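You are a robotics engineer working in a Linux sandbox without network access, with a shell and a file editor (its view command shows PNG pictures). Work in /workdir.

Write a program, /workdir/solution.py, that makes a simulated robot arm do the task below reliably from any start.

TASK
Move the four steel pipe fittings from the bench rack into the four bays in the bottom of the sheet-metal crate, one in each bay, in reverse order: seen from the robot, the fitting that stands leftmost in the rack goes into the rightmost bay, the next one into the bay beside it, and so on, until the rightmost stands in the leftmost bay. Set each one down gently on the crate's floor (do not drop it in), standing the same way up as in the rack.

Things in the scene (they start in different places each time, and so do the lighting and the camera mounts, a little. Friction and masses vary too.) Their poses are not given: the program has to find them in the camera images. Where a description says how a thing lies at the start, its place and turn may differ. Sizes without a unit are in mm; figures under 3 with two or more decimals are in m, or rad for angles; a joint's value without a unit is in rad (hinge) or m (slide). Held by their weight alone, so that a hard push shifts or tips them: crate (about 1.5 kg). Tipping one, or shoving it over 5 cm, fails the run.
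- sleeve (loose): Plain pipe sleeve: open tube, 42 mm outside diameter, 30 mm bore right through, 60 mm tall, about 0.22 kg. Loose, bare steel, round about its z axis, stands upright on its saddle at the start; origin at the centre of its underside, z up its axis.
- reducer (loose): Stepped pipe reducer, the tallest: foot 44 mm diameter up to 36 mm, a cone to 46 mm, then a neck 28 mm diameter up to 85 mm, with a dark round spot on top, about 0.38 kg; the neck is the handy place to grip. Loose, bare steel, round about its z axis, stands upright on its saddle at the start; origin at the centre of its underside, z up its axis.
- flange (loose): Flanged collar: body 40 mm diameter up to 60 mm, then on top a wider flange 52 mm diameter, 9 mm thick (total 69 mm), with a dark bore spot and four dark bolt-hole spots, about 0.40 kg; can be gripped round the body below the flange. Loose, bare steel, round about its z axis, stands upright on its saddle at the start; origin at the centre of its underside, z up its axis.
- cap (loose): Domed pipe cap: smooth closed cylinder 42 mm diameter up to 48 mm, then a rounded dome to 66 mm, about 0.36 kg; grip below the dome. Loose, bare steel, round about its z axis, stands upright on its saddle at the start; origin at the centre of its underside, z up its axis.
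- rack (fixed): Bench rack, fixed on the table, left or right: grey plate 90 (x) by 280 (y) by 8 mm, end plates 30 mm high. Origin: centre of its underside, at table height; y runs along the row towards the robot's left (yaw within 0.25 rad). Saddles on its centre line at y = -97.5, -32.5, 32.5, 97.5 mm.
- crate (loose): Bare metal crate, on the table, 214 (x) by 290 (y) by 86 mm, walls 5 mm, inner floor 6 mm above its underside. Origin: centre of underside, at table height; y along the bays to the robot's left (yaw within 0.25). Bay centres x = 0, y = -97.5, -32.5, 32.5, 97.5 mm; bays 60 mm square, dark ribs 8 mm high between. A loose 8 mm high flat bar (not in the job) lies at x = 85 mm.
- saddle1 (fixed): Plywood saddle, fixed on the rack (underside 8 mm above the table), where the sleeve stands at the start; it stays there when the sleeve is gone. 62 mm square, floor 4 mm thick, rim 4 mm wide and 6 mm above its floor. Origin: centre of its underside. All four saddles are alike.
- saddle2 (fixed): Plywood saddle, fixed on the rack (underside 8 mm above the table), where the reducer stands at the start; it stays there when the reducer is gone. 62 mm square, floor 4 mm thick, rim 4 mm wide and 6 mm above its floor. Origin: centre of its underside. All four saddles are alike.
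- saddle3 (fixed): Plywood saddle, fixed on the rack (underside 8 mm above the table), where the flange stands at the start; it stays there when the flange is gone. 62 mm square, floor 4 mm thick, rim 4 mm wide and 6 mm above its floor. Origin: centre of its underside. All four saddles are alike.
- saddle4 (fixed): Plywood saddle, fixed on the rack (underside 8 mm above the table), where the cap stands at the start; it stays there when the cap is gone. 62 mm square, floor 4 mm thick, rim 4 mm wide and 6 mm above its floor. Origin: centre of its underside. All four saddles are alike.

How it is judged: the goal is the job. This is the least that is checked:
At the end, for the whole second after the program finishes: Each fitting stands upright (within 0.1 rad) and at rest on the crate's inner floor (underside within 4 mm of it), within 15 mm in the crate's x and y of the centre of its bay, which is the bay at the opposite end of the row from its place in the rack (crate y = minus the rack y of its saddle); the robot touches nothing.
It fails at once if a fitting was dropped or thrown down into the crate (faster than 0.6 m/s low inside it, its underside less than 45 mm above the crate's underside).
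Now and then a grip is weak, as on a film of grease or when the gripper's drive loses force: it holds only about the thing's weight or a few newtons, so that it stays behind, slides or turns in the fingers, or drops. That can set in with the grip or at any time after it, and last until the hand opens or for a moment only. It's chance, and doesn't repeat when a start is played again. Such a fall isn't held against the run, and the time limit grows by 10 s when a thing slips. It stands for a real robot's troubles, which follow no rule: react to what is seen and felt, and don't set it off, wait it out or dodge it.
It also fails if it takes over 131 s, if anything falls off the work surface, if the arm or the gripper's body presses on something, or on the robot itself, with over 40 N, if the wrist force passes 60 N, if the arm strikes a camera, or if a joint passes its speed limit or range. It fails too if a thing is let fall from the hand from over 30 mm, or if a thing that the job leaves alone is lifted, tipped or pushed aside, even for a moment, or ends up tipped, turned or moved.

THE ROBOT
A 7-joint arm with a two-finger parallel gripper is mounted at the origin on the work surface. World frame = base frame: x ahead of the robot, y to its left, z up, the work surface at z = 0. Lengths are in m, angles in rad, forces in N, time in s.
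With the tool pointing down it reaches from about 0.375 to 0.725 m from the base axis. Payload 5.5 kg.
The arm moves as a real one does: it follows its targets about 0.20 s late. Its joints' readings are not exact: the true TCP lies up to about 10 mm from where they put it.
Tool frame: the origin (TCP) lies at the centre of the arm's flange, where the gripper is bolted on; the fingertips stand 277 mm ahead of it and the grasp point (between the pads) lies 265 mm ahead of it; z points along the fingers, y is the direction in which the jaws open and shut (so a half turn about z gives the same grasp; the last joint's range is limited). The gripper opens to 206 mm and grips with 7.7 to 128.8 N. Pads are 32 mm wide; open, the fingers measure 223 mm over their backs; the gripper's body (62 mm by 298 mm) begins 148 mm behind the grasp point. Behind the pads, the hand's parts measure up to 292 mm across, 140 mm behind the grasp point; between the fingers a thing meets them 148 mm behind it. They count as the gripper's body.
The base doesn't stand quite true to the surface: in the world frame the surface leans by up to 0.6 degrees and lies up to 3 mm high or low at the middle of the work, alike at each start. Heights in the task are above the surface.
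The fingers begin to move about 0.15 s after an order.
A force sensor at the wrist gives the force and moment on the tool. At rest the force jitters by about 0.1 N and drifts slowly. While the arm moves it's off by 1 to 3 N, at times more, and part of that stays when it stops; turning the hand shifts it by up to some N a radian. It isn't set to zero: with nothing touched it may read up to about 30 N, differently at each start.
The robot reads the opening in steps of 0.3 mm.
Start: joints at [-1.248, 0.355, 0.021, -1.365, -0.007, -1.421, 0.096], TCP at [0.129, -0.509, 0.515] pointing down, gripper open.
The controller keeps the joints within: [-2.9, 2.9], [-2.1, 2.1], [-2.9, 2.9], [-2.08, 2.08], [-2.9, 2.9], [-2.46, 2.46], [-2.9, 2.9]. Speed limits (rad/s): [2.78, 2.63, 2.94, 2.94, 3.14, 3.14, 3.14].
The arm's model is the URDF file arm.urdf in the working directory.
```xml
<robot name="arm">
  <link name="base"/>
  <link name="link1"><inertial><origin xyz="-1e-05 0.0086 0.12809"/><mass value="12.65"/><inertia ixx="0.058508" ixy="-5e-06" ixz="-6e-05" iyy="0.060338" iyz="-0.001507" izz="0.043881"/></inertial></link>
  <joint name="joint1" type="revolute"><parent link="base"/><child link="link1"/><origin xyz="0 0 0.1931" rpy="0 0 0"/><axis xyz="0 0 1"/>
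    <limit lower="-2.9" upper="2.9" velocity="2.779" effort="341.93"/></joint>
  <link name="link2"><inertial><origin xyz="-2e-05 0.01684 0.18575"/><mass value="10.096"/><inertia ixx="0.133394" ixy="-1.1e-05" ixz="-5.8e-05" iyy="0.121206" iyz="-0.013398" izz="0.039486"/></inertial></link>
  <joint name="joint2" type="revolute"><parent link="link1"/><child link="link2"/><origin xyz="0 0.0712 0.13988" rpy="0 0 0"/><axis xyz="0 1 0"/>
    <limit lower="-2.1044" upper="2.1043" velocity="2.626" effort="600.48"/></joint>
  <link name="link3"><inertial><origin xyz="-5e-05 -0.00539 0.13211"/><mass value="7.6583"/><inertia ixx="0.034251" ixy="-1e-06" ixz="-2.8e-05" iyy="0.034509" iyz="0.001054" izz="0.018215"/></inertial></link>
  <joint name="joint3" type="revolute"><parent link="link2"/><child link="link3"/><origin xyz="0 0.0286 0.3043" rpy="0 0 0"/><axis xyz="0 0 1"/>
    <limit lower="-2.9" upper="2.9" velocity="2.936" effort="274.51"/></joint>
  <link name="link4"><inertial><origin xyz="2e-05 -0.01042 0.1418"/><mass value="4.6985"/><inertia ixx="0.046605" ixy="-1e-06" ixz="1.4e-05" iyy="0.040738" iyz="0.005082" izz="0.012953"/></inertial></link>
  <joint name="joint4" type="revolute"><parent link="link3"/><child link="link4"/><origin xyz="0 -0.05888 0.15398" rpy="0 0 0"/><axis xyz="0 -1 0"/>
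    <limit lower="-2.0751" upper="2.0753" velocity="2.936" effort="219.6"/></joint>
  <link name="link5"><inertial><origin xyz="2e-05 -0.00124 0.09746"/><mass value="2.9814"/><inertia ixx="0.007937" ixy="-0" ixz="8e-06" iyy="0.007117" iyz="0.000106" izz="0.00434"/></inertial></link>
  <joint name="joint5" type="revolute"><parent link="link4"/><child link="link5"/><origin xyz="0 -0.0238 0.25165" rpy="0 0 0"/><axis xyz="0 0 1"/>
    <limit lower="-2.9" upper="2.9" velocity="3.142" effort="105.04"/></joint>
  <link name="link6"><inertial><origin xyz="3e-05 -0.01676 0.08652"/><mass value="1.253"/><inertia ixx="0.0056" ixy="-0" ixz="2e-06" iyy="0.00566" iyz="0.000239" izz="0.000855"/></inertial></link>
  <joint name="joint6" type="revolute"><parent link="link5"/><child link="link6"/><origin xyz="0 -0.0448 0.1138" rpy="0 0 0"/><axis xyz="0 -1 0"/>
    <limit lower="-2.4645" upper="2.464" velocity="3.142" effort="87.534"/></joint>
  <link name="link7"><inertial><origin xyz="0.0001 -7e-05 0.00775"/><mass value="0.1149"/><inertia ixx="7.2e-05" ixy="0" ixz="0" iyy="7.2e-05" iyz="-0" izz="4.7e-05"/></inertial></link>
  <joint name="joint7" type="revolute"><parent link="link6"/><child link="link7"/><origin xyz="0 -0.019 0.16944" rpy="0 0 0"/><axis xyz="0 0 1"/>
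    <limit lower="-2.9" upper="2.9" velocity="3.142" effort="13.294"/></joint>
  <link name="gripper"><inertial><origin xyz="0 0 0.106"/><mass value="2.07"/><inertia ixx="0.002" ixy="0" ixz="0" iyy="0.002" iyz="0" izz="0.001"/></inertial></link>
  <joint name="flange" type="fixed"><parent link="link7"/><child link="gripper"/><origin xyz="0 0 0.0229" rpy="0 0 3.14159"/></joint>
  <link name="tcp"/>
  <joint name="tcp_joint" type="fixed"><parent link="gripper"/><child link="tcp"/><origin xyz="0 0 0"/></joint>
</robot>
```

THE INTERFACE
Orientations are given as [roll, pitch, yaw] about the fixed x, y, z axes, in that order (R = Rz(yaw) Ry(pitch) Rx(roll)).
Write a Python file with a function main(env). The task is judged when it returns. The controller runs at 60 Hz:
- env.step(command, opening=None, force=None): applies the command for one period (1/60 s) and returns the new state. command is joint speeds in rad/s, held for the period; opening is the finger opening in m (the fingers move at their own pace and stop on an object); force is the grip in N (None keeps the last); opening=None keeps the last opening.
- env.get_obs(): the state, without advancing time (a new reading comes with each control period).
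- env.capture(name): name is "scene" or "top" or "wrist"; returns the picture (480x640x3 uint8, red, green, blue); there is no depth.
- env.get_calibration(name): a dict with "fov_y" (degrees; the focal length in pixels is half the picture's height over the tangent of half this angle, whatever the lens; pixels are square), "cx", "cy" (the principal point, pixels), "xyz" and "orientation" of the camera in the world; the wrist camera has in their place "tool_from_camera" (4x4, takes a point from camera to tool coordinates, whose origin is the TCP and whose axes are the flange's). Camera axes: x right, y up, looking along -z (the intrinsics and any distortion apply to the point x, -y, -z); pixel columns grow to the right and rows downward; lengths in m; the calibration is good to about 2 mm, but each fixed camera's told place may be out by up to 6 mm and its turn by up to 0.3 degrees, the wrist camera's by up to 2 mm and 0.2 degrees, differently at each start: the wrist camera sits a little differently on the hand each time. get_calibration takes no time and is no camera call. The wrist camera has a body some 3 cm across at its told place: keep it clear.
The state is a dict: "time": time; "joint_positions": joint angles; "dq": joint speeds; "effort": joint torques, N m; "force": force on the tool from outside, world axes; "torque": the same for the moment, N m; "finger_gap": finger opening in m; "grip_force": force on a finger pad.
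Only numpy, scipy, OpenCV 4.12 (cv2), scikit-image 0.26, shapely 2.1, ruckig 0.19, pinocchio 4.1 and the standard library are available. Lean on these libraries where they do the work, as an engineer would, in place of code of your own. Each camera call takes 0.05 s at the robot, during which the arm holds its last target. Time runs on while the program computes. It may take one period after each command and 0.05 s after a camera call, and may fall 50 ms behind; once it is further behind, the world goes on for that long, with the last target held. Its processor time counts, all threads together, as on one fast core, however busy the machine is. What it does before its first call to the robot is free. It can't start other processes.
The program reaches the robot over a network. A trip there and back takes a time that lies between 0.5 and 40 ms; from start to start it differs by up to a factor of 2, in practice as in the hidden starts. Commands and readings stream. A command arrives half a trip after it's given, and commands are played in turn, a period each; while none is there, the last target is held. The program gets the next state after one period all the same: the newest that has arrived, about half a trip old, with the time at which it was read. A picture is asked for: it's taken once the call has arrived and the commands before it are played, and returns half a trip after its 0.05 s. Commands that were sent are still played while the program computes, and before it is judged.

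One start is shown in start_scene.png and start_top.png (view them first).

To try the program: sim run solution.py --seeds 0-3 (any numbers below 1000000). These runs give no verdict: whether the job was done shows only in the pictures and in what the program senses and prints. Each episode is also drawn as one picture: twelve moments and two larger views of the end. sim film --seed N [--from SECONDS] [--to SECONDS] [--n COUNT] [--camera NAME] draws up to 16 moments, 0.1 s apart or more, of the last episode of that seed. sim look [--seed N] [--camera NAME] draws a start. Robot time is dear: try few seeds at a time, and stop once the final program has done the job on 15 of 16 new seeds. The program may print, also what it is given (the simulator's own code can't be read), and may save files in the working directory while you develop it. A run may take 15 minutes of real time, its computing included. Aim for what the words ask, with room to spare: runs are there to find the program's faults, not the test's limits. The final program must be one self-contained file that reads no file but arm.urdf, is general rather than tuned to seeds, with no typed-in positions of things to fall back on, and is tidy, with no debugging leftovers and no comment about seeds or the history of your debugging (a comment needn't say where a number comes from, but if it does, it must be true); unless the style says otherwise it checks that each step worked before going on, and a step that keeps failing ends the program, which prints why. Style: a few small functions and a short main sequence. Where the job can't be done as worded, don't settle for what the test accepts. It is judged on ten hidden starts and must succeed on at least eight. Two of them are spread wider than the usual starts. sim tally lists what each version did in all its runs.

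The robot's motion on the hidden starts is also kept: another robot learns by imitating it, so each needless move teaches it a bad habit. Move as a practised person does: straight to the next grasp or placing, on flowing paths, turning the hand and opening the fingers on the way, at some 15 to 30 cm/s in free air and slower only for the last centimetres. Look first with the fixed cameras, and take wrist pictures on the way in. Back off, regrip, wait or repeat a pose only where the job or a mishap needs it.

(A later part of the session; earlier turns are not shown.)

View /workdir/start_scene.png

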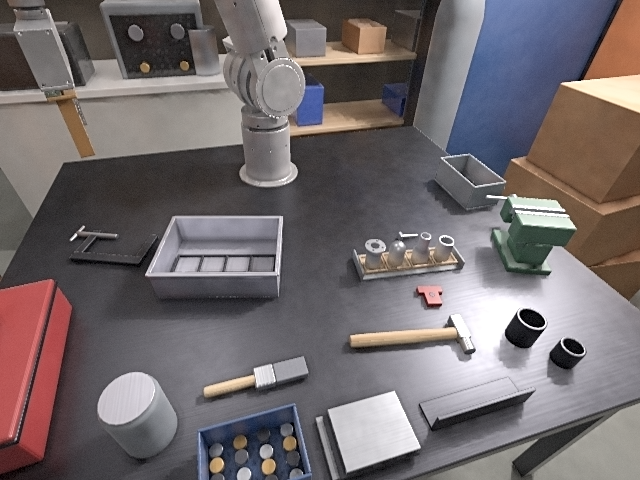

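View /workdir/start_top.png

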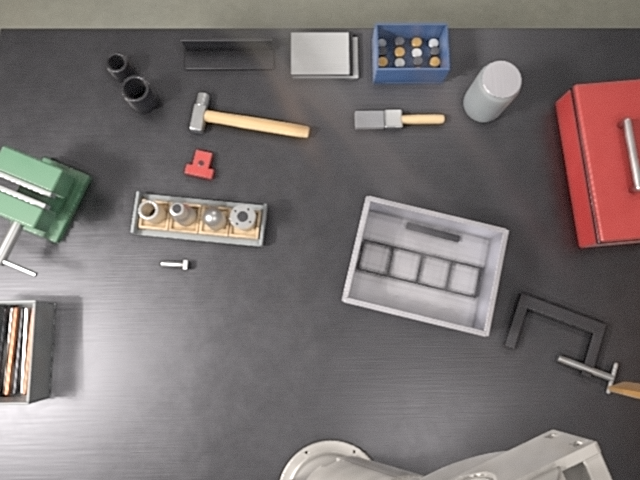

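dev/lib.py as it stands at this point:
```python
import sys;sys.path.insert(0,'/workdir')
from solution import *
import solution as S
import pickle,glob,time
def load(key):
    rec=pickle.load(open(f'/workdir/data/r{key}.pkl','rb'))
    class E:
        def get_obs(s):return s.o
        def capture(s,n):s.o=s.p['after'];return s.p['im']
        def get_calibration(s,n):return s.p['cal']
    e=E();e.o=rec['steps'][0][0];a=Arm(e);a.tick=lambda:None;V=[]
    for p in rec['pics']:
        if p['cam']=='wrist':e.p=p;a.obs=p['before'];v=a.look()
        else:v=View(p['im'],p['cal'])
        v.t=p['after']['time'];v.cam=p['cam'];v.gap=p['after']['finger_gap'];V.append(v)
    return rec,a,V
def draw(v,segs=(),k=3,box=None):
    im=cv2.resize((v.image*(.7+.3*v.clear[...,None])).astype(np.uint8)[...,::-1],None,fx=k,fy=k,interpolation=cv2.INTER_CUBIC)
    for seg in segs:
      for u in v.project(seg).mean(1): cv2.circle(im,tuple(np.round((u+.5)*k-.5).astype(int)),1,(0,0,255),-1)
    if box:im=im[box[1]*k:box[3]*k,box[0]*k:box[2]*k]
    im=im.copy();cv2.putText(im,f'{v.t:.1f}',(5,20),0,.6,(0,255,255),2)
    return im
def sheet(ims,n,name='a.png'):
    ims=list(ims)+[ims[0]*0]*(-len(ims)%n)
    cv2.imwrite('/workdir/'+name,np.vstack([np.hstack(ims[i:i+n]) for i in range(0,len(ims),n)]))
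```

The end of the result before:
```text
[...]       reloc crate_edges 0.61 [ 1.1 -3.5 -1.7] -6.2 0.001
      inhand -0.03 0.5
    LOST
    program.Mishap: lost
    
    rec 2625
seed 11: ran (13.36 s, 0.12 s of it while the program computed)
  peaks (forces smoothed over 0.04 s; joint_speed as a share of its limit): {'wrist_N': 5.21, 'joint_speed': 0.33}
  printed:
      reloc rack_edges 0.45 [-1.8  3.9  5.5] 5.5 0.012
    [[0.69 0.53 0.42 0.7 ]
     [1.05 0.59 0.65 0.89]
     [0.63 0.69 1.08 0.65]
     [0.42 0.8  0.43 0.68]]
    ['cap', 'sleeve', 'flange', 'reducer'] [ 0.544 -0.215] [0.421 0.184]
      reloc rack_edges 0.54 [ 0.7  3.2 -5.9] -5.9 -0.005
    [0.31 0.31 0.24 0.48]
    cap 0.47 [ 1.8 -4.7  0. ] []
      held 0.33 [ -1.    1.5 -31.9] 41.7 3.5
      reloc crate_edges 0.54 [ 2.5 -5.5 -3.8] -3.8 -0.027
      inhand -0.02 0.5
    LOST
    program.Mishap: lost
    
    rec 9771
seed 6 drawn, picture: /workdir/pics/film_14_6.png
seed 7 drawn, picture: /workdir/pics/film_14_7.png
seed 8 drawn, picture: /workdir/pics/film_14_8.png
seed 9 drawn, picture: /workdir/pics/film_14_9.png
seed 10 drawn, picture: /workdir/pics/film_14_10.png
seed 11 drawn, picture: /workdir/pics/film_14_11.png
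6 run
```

```bash
cd /workdir; cat > dev/t10.py <<'E'
from lib import *
out=[]
for key in(6292,8574,1920,2625,9771):
    rec,a,V=load(key)
    out+=[draw(v,k=1) for v in V[-3:]]
    F=np.array([o['force'] for o,_,_ in rec['steps']]);t=np.array([o['time'] for o,_,_ in rec['steps']]);g=np.array([o['finger_gap'] for o,_,_ in rec['steps']])
    n=np.linalg.norm(F-F[0],axis=1);i=n.argmax();print(key,t[i],F[i]-F[0],g[i], 'lost',t[np.argmax(g<.02)])
sheet(out,3)
rec,a,V=load(9771)
for o,c,op in rec['steps']:
    if 3.3<o['time']<6.6 and round(o['time']*60)%4==0:print(round(o['time'],2),np.round(a.hand(a.flange(o['joint_positions']))[:3,3]*1e3,1),np.round(o['force'],1),round(o['finger_gap']*1e3,1),round(o['grip_force'],1))
E
python3 dev/t10.py
```

View /workdir/a.png

View /workdir/pics/film_14_6.png

```text
6292 5.4667 [ 3.10782302  1.80707312 16.67068427] 0.041976000000000006 lost 7.0
8574 15.5917 [ 2.50370176 -6.36739606 23.49539773] 0.041448000000000006 lost 17.7917
1920 9.2083 [-7.37640321 -1.70786323 35.54679892] 0.04224 lost 14.9
2625 9.4833 [-9.7707456  -1.31787476 44.8380624 ] 0.041448000000000006 lost 16.3917
9771 3.575 [-0.22596709  0.33401544  9.96578631] 0.041712000000000006 lost 4.175
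3.33 [ 521.6 -312.5   37.9] [-5.2  3.4 -4.8] 64.4 0.0
3.4 [ 522.3 -312.5   38. ] [-5.7  3.6 -4.3] 47.8 0.0
3.52 [ 522.6 -312.4   38. ] [-6.2  3.1 -3.3] 41.7 20.0
3.59 [ 522.5 -312.4   37.8] [-6.6  3.6 -3.8] 41.4 14.7
3.61 [ 522.5 -312.3   37.8] [-6.4  3.5 -3.8] 41.4 10.0
3.67 [ 522.3 -312.    37.4] [-5.1  3.8 -3.4] 41.4 7.1
3.73 [ 522.3 -311.8   37.2] [-5.1  3.4 -3.7] 41.4 6.9
3.79 [ 522.3 -311.8   37.2] [-5.1  3.3 -4.7] 41.4 6.9
3.81 [ 522.2 -311.8   37.2] [-5.1  3.2 -4.5] 41.4 6.9
3.88 [ 520.8 -311.    37.5] [-4.3  3.5 -6.9] 41.4 6.9
3.92 [ 518.3 -309.7   39.6] [-5.6  4.1 -7.5] 41.4 6.9
3.99 [ 516.7 -309.    46.9] [-4.6  4.5 -6.5] 41.4 6.9
4.01 [ 516.8 -309.1   49.5] [-4.9  4.5 -7.5] 41.4 6.9
4.08 [ 518.2 -310.1   61.9] [-5.6  2.2 -5.5] 41.4 6.9
4.12 [ 519.4 -310.8   72.2] [-8.6  2.5 -3.6] 37.0 3.6
4.19 [ 520.3 -311.5   86.1] [-6.3  3.5 -5.3] 13.5 0.0
4.21 [ 520.5 -311.7   89.5] [-7.1  3.  -5.5] 9.5 0.0
4.28 [ 520.6 -311.9  102.9] [-6.3  4.  -6.6] 2.4 0.0
4.33 [ 520.3 -311.9  112.8] [-5.1  1.8 -6.1] 0.8 0.0
4.39 [ 519.9 -311.3  125.6] [-4.2  3.7 -4.2] 0.5 0.0
4.41 [ 519.8 -310.9  128.8] [-5.1  2.1 -3.7] 0.5 0.0
4.47 [ 519.5 -308.   140.5] [-5.3  2.4 -2.7] 0.5 0.0
4.53 [ 519.4 -303.4  148.1] [-7.7  2.3 -4.4] 0.5 0.0
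4.59 [ 520.6 -293.8  156.8] [-5.7  1.3 -2.1] 0.5 0.0
4.61 [ 520.9 -290.5  158.5] [-6.7  1.  -3. ] 0.5 0.0
4.67 [ 520.4 -274.1  163.1] [-5.   1.9 -3.3] 0.5 0.0
4.72 [ 517.1 -260.   164.5] [-8.1  4.1 -4.9] 0.5 0.0
4.79 [ 512.9 -241.7  165.2] [-6.5  4.8 -3.8] 0.5 0.0
4.81 [ 512.  -237.2  165.2] [-6.5  4.  -3.8] 0.5 0.0
4.88 [ 508.7 -219.4  165.3] [-4.7  3.2 -4.2] 0.5 0.0
4.92 [ 506.5 -206.   165.4] [-5.3  3.5 -4.9] 0.5 0.0
4.99 [ 503.9 -188.   165.5] [-4.7  0.8 -4.2] 0.5 0.0
5.01 [ 503.3 -183.5  165.6] [-5.5  0.8 -4.5] 0.5 0.0
5.08 [ 500.9 -165.6  165.7] [-7.5  2.3 -3.8] 0.5 0.0
5.12 [ 498.9 -152.1  165.8] [-7.   5.2 -2.4] 0.5 0.0
5.19 [ 496.2 -134.3  165.8] [-5.2  5.1 -4.3] 0.5 0.0
5.21 [ 495.5 -130.   165.8] [-6.2  5.3 -5.1] 0.5 0.0
5.28 [ 492.6 -112.6  165.9] [-5.4  2.2 -4.5] 0.5 0.0
5.33 [490.3 -99.8 165.9] [-6.6  4.4 -3.9] 0.5 0.0
5.39 [487.3 -82.7 166. ] [-6.1  4.2 -3.1] 0.5 0.0
5.41 [486.6 -78.3 166. ] [-6.2  2.3 -4.1] 0.5 0.0
5.47 [484.  -60.1 165.9] [-5.6  3.4 -4.3] 0.5 0.0
5.53 [482.1 -46.1 165.8] [-3.9  4.4 -3.7] 0.5 0.0
5.59 [479.5 -27.3 165.7] [-7.   2.8 -4. ] 0.5 0.0
5.61 [478.9 -22.8 165.7] [-7.1  4.  -3.8] 0.5 0.0
5.67 [476.3  -4.9 165.7] [-5.9  2.6 -6.2] 0.5 0.0
5.72 [474.4   8.4 165.7] [-6.9  0.9 -4.1] 0.5 0.0
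5.79 [471.8  26.3 165.7] [-6.4  2.1 -4.9] 0.5 0.0
5.81 [471.2  30.7 165.7] [-5.7  1.6 -4.5] 0.5 0.0
5.88 [468.6  48.6 165.8] [-5.2  3.  -3.5] 0.5 0.0
5.92 [466.7  62.  165.8] [-4.2  4.2 -4.8] 0.5 0.0
5.99 [464.1  79.8 165.8] [-5.7  3.1 -5.3] 0.5 0.0
6.01 [463.5  84.3 165.8] [-5.4  3.1 -6.1] 0.5 0.0
6.08 [460.9 102.1 165.7] [-6.5  3.9 -3.7] 0.5 0.0
6.12 [458.5 115.4 165.6] [-4.2  2.6 -2.8] 0.5 0.0
6.19 [455.4 132.9 165.8] [-6.4  3.3 -3.3] 0.5 0.0
6.21 [454.7 137.4 165.9] [-5.9  3.9 -3.7] 0.5 0.0
6.28 [453.  155.5 166.7] [-5.8  2.7 -4.6] 0.5 0.0
6.33 [452.  169.3 167.2] [-4.2  2.1 -5.1] 0.5 0.0
6.39 [449.8 187.4 167.5] [-6.4  3.4 -4.8] 0.5 0.0
6.41 [449.2 191.9 167.6] [-5.8  3.4 -5.1] 0.5 0.0
6.47 [446.7 209.7 167.6] [-8.   4.9 -5.6] 0.5 0.0
6.53 [444.9 222.8 167.5] [-7.2  4.7 -5.3] 0.5 0.0
6.59 [442.6 239.1 167.4] [-5.9  6.1 -3.6] 0.5 0.0
```

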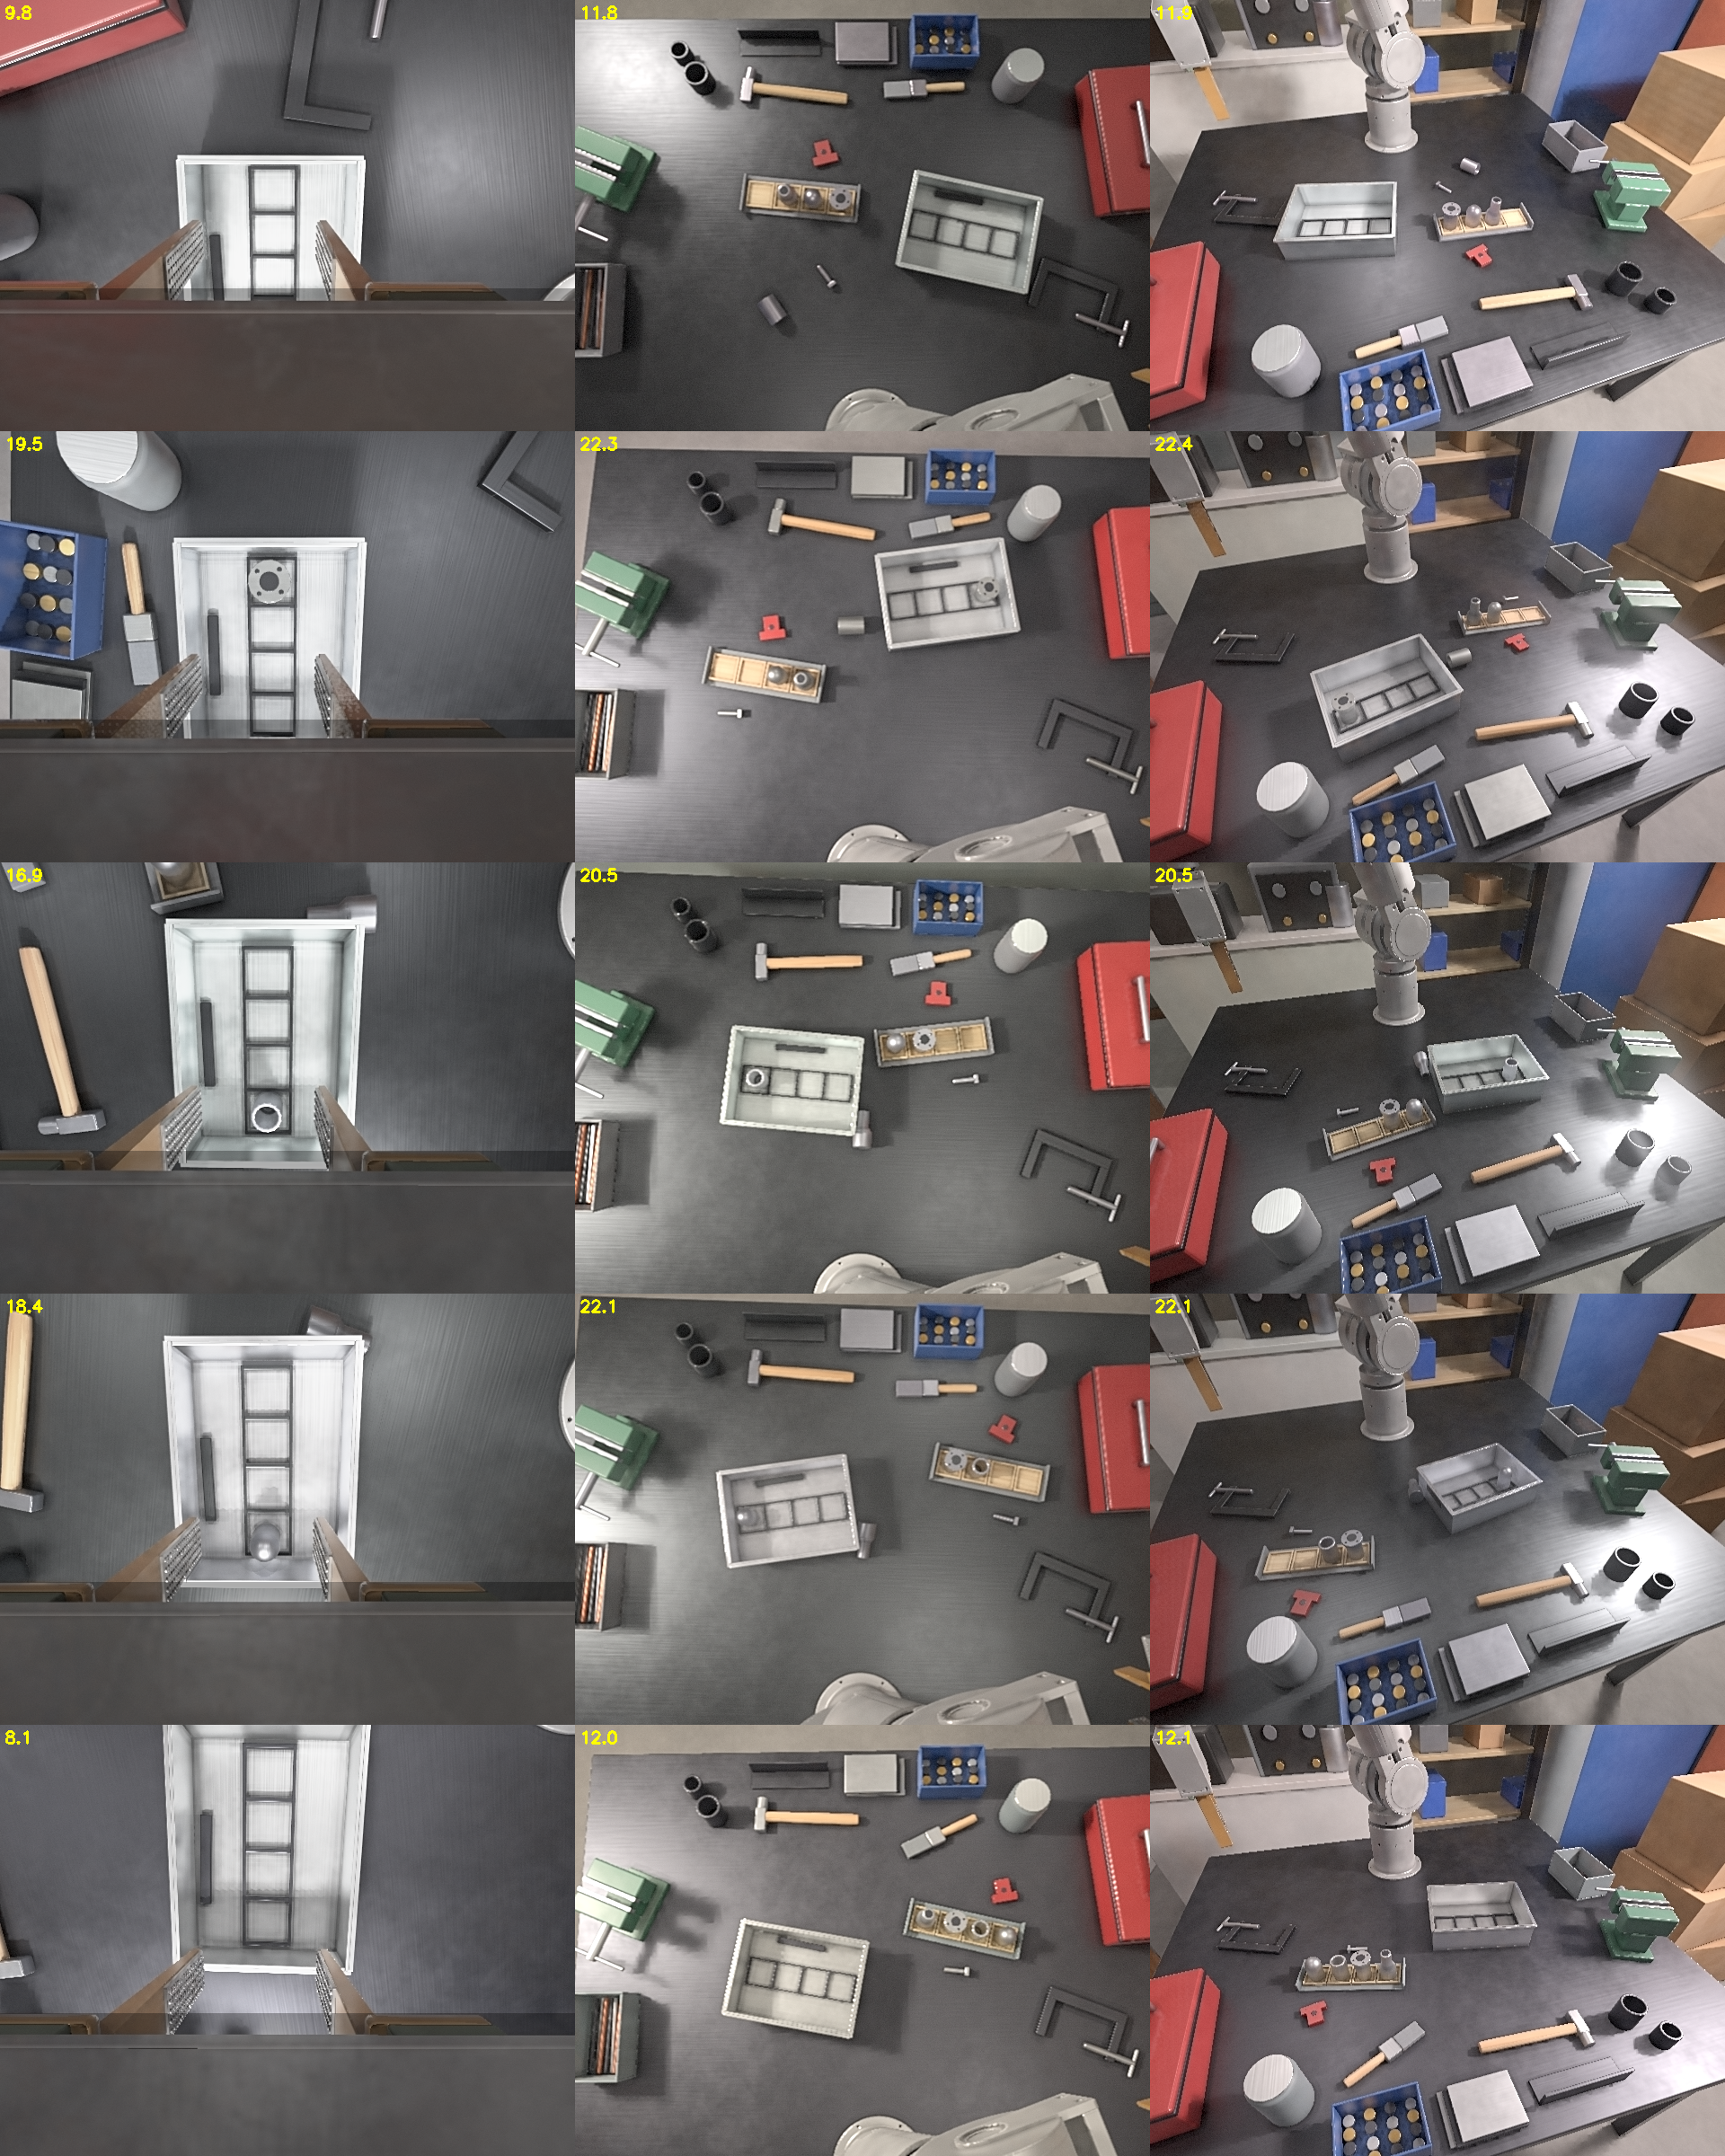

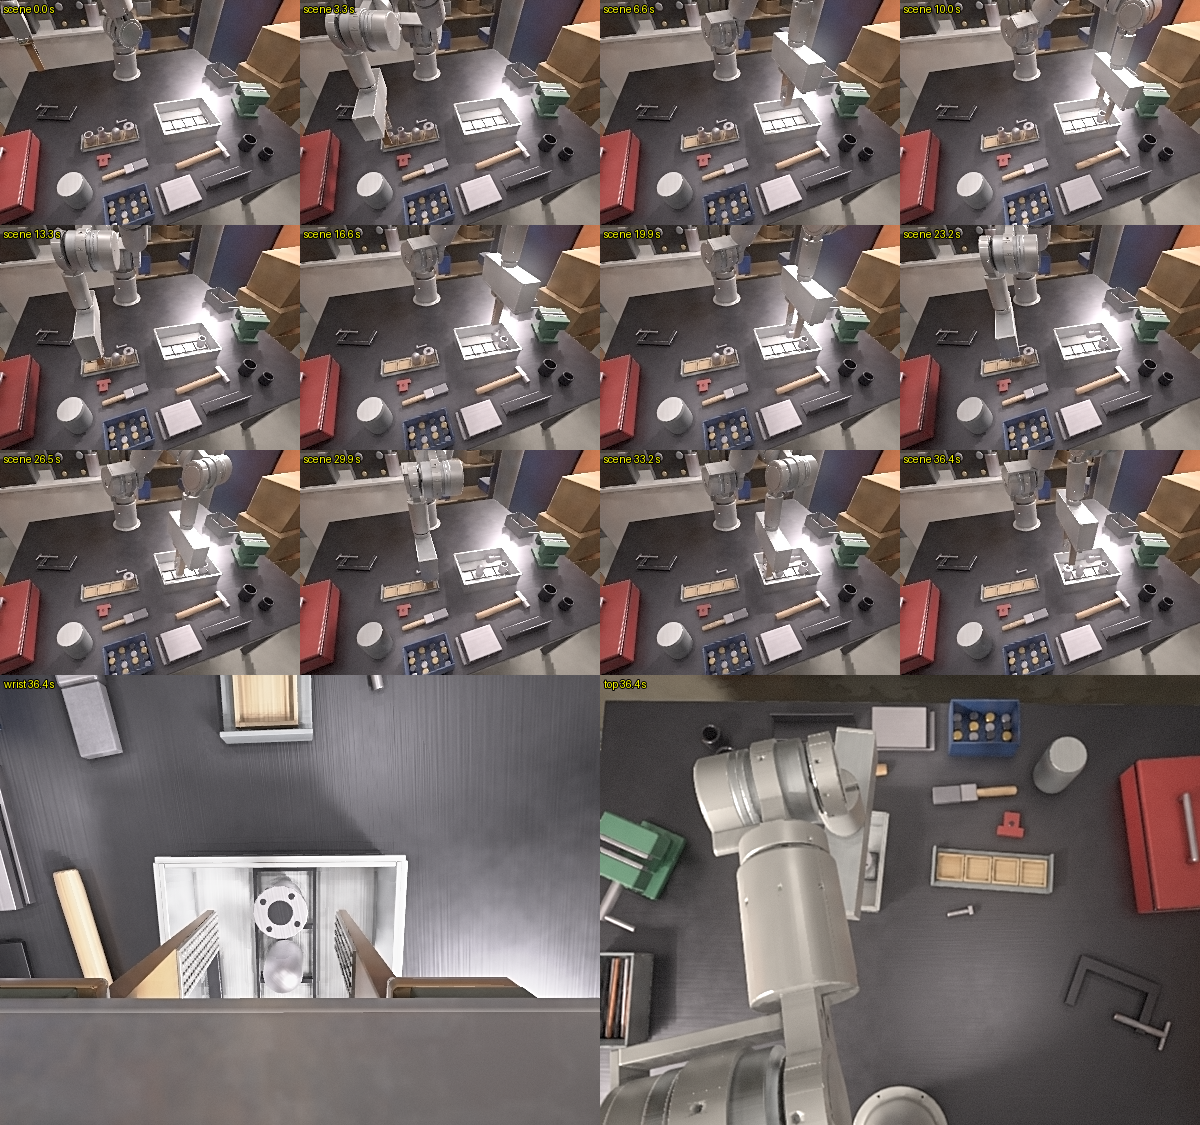

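```bash
cd /workdir; cat > dev/t11.py <<'E'
from lib import *
rec,a,V=load(2625)
for o,c,op in rec['steps']:
    if 7.9<o['time']<9.7 and round(o['time']*60)%2==0:print(round(o['time'],2),np.round(a.hand(a.flange(o['joint_positions']))[:3,3]*1e3,1),np.round(o['force'],1),round(o['finger_gap']*1e3,1),op)
out=[];cap=SHAPES[3]
for key,i in((2625,2),(2625,3),(2625,4),(9771,2),(9771,3),(7543,10),(7543,11),(8073,6),(8073,7),(8073,8)):
    rec,a,V=load(key);v=V[i];H=a.hand(v.tool)
    if v.gap<.05:T=H@pose((0,0,-.032))
    else:
        T=pose(H[:3,3]);T[2,3]=.006;T[:2,3]=a.hand(load(key)[2][i+1].tool)[:2,3]
    s,T=v.refine(cap.edges,v.search(cap.edges,[T],.006)[1],[0,1]);u=v.project(apply(T,[0,0,.03])).astype(int)
    out.append(draw(v,[v.placed(cap.edges,T)],k=3,box=(u[0]-60,u[1]-70,u[0]+60,u[1]+70)))
sheet(out,5)
E
python3 dev/t11.py
```

View /workdir/a.png

```text
7.93 [469.5 273.3  81.7] [ 2.2 10.3  3.8] 41.4 0.0
7.97 [469.2 273.2  75.3] [ 1.4 10.3  3.6] 41.4 0.0
8.0 [468.9 273.   69.1] [ 1.7 10.7  2.5] 41.4 0.0
8.03 [468.6 272.8  63.3] [ 2.1 11.1  2.2] 41.4 0.0
8.07 [468.2 272.6  58.1] [ 2.5 11.3  1.8] 41.4 0.0
8.1 [467.9 272.3  53.4] [ 1.9 13.2  2.9] 41.4 0.0
8.13 [467.5 272.2  49.5] [ 1.6 13.3  2.1] 41.4 0.0
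8.17 [467.3 272.3  46.3] [ 1.9 13.   2.3] 41.4 0.0
8.2 [467.1 272.5  44. ] [ 1.1 13.   2.2] 41.4 0.0
8.23 [467.2 272.9  42.5] [ 1.2 12.5  2.3] 41.4 0.0
8.27 [467.5 273.3  41.7] [ 1.8 12.6  2.5] 41.4 0.0
8.3 [467.9 273.7  41.4] [ 2.6 12.6  3.6] 41.4 0.0
8.33 [468.2 274.   41.4] [ 2.2 12.5  4.1] 41.4 0.0
8.37 [468.3 274.3  41.4] [ 2.  12.1  3.6] 41.4 0.0
8.4 [468.5 274.5  41.4] [ 2.2 12.4  4. ] 41.4 0.0
8.43 [468.5 274.7  41.4] [ 2.3 12.3  4. ] 41.4 0.0
8.47 [468.7 274.9  41.4] [ 2.3 12.1  4. ] 41.4 0.0
8.5 [468.8 275.1  41.4] [ 2.5 12.   3.8] 41.4 0.0
8.53 [469.  275.2  41.2] [ 2.1 12.3  4.1] 41.4 0.0
8.57 [469.  275.3  40.9] [ 2.2 12.1  3.9] 41.4 0.0
8.6 [469.1 275.4  40.5] [ 2.1 12.2  4.4] 41.4 0.0
8.63 [469.1 275.4  40.1] [ 1.8 12.4  4.4] 41.4 0.0
8.67 [469.1 275.5  39.5] [ 2.  11.9  4.2] 41.4 0.0
8.7 [469.1 275.5  39. ] [ 1.9 12.2  3.9] 41.4 0.0
8.73 [469.1 275.6  38.5] [ 2.2 12.3  3.5] 41.4 0.0
8.77 [469.1 275.6  38. ] [ 1.9 12.2  3.4] 41.4 0.0
8.8 [469.2 275.6  37.6] [ 1.9 11.8  3. ] 41.4 0.0
8.83 [469.2 275.7  37.1] [ 1.9 12.4  3.2] 41.4 0.0
8.87 [469.3 275.7  36.7] [ 1.9 12.4  3.5] 41.4 0.0
8.9 [469.3 275.7  36.3] [ 1.8 12.4  3.6] 41.4 0.0
8.93 [469.2 275.7  35.8] [ 1.9 12.2  3.6] 41.4 0.0
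8.97 [469.1 275.6  35.4] [ 1.9 12.3  3.4] 41.4 0.0
9.0 [468.9 275.5  34.9] [ 2.  12.5  3.7] 41.4 0.0
9.03 [468.7 275.4  34.4] [ 2.3 12.4  3.8] 41.4 0.0
9.07 [468.6 275.3  34. ] [ 2.2 11.8  3.8] 41.4 0.0
9.1 [468.5 275.2  33.5] [ 2.3 11.9  3.7] 41.4 0.0
9.13 [468.5 275.2  33.1] [ 2.5 12.2  3.5] 41.4 0.0
9.17 [468.5 275.2  32.7] [ 2.4 12.4  3.9] 41.4 0.0
9.2 [468.5 275.2  32.3] [ 2.2 12.2  3.4] 41.4 0.0
9.23 [468.5 275.2  31.9] [ 2.5 11.8  3.7] 41.4 0.0
9.27 [468.5 275.2  31.5] [ 2.2 11.8  3.4] 41.4 0.0
9.3 [468.5 275.2  31.1] [ 2.3 12.   3.4] 41.4 0.0
9.33 [468.5 275.2  30.7] [ 1.8 11.8  6.9] 41.4 0.0
9.37 [468.5 275.2  30.5] [-3.5 12.5 38.8] 41.4 0.086
9.4 [468.5 275.2  30.4] [-4.4 13.3 47.2] 41.4 0.086
9.43 [468.5 275.2  30.4] [-5.8 11.7 47.5] 41.4 0.086
9.47 [468.5 275.2  30.4] [-7.3 11.3 51.2] 41.4 0.086
9.5 [468.5 275.2  30.3] [-6.7 10.7 49.4] 41.4 0.086
9.53 [468.7 275.3  30. ] [-0.  11.   5.1] 43.3 0.086
9.57 [469.2 275.6  29.6] [ 2.  12.3  6.8] 48.6 0.086
9.6 [469.2 275.7  29.2] [ 3.  12.9  7.1] 55.4 0.086
9.63 [469.  275.5  28.9] [ 2.6 12.7  6.9] 63.1 0.086
9.67 [468.9 275.5  28.8] [ 2.2 12.3  6.7] 71.3 0.086
```

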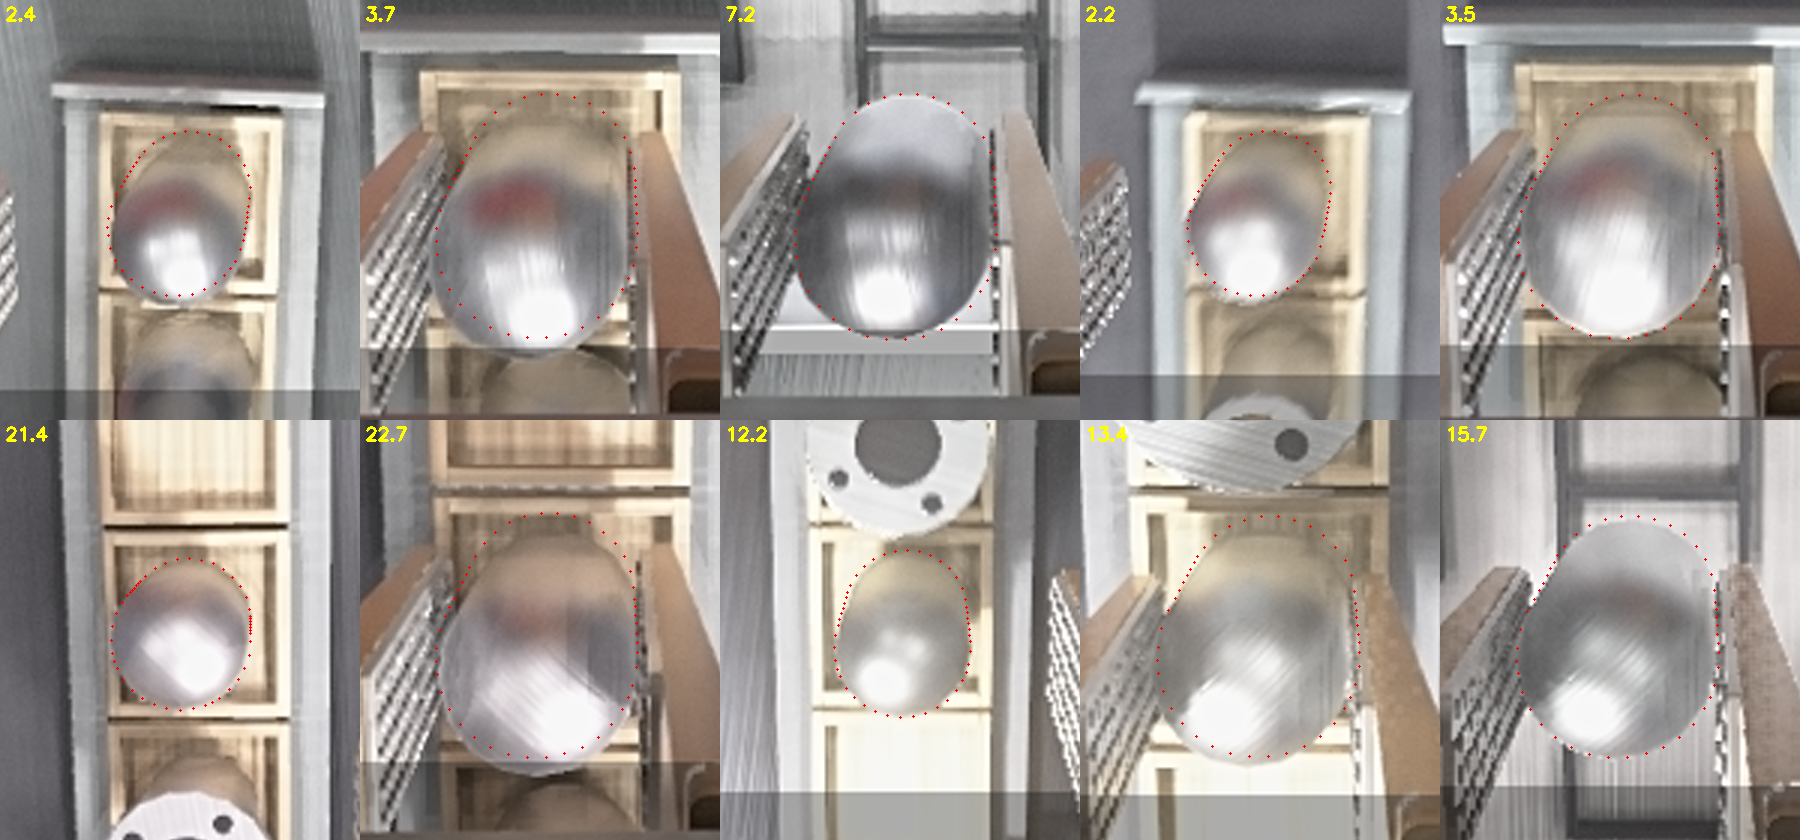

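```bash
cd /workdir; cat > dev/t12.py <<'E'
from lib import *
out=[]
for key,idx in((1920,(4,8,9)),(8073,(4,12,16))):
    rec,a,V=load(key);r,c=find_rack_and_crate(V[0]);print('coarse',c[:3,3])
    for i in idx:
        v=V[i];T=relocate(v,crate_edges,c);print(v.t,np.round(T[:3,3]*1e3,1))
        out.append(draw(v,[v.placed(crate_edges,T)],k=2,box=(130,0,450,350)))
sheet(out,3)
E
python3 dev/t12.py
```

View /workdir/a.png

```text
coarse [0.502 0.163 0.   ]
  reloc crate_edges 0.53 [ -5.  -11.6  -3.7] -3.7 -0.009
6.8417 [497.  151.4  -3.7]
  reloc crate_edges 0.66 [-3.9 -2.3 -3.5] -3.5 -0.014
15.525 [498.1 160.7  -3.5]
  reloc crate_edges 0.64 [-4.1 -3.4 -3. ] -3.0 -0.013
16.9 [497.9 159.6  -3. ]
coarse [ 0.607 -0.149  0.   ]
  reloc crate_edges 0.58 [-11.7  -9.3  -4.7] -4.7 -0.016
7.6167 [ 595.3 -158.3   -4.7]
  reloc crate_edges 0.54 [-11.4 -16.5  -4.7] -4.7 -0.021
21.6833 [ 595.6 -165.5   -4.7]
  reloc crate_edges 0.58 [ -9.8 -18.   -5.2] -5.2 -0.016
28.1417 [ 597.2 -167.    -5.2]
```

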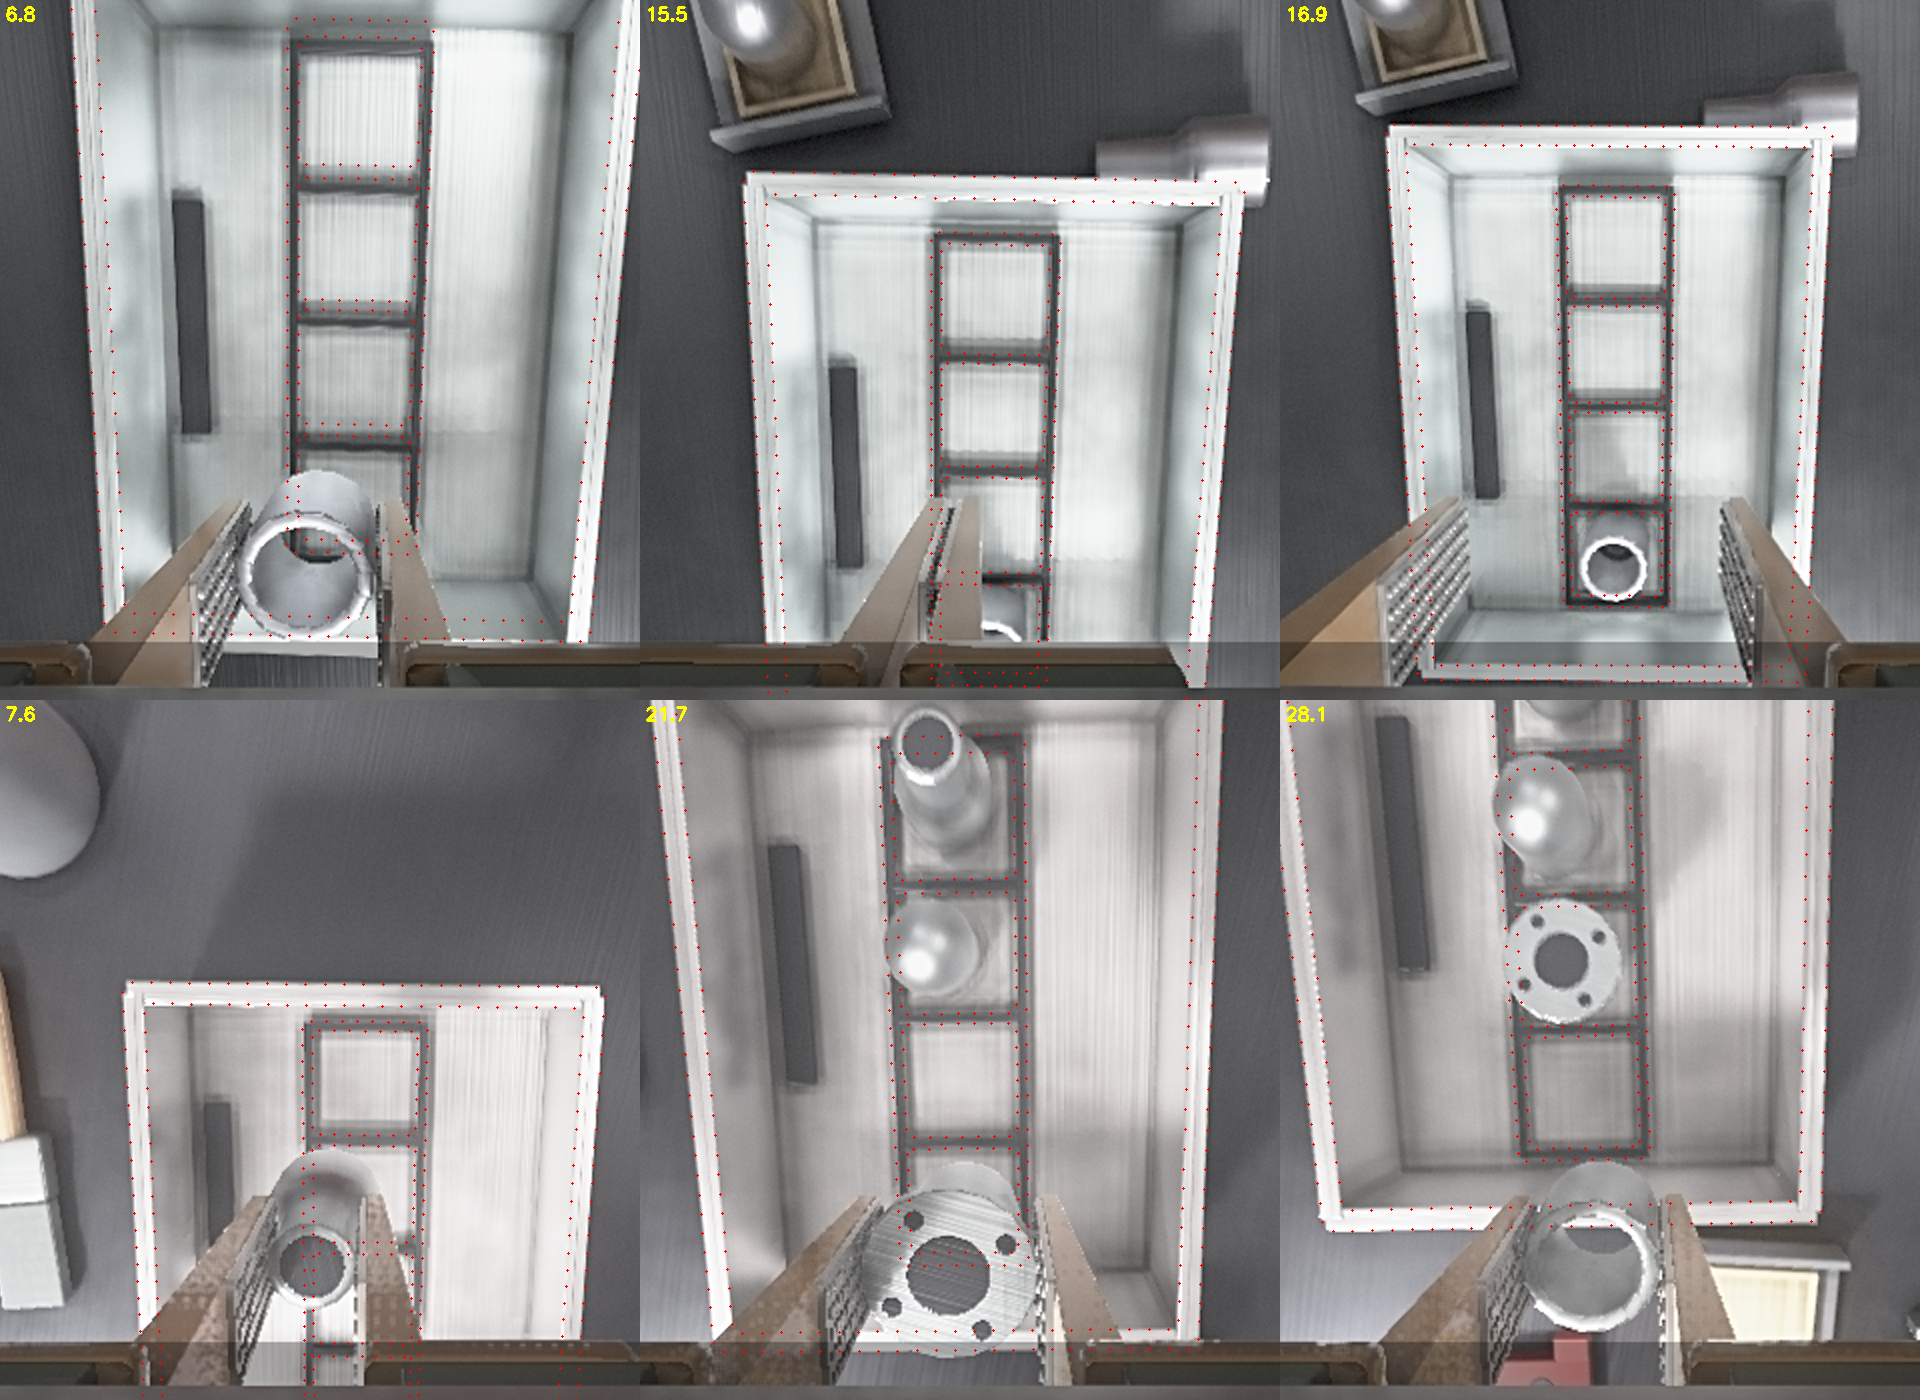

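```bash
cd /workdir; cat > dev/t13.py <<'E'
from lib import *
import builtins
S.print=lambda *a:None
out=[]
for key,i in((2625,2),(8574,2),(1450,10),(7543,2)):
    rec,a,V=load(key);r,c=find_rack_and_crate(V[0]);v=V[i];T=relocate(v,rack_edges,r)
    g=v.image.astype(np.float32);o=np.arange(.128,.1461,.001)
    for sg in(-1,1):
        U=np.array([v.project(apply(T,line((-.04,sg*k,.03),(-.028,sg*k,.03)))).mean(1) for k in o]).astype(np.float32)
        if 5<U[9,0,1]<330:print(key,sg,np.round(cv2.remap(g,U,None,cv2.INTER_LINEAR).mean((1,2))).astype(int))
    out.append(draw(v,[v.placed(rack_edges,T)],k=3,box=(220,0,380,350)))
sheet(out,4)
E
python3 dev/t13.py
```

View /workdir/a.png

```text
2625 -1 [213 212 208 185 156 150 150 196 229 228 226 213 153 106  93  90  84  73
  67]
8574 1 [ 87  96 105 107 106 105 106 149 228 244 249 247 186 169 176 182 190 197
 199]
1450 1 [ 79  84  95 105 109 110 113 123 177 238 238 242 236 113 106 112 118 122
 124]
7543 -1 [224 229 224 203 167 165 168 193 236 237 239 232 146  92  91  88  85  70
  64]
```

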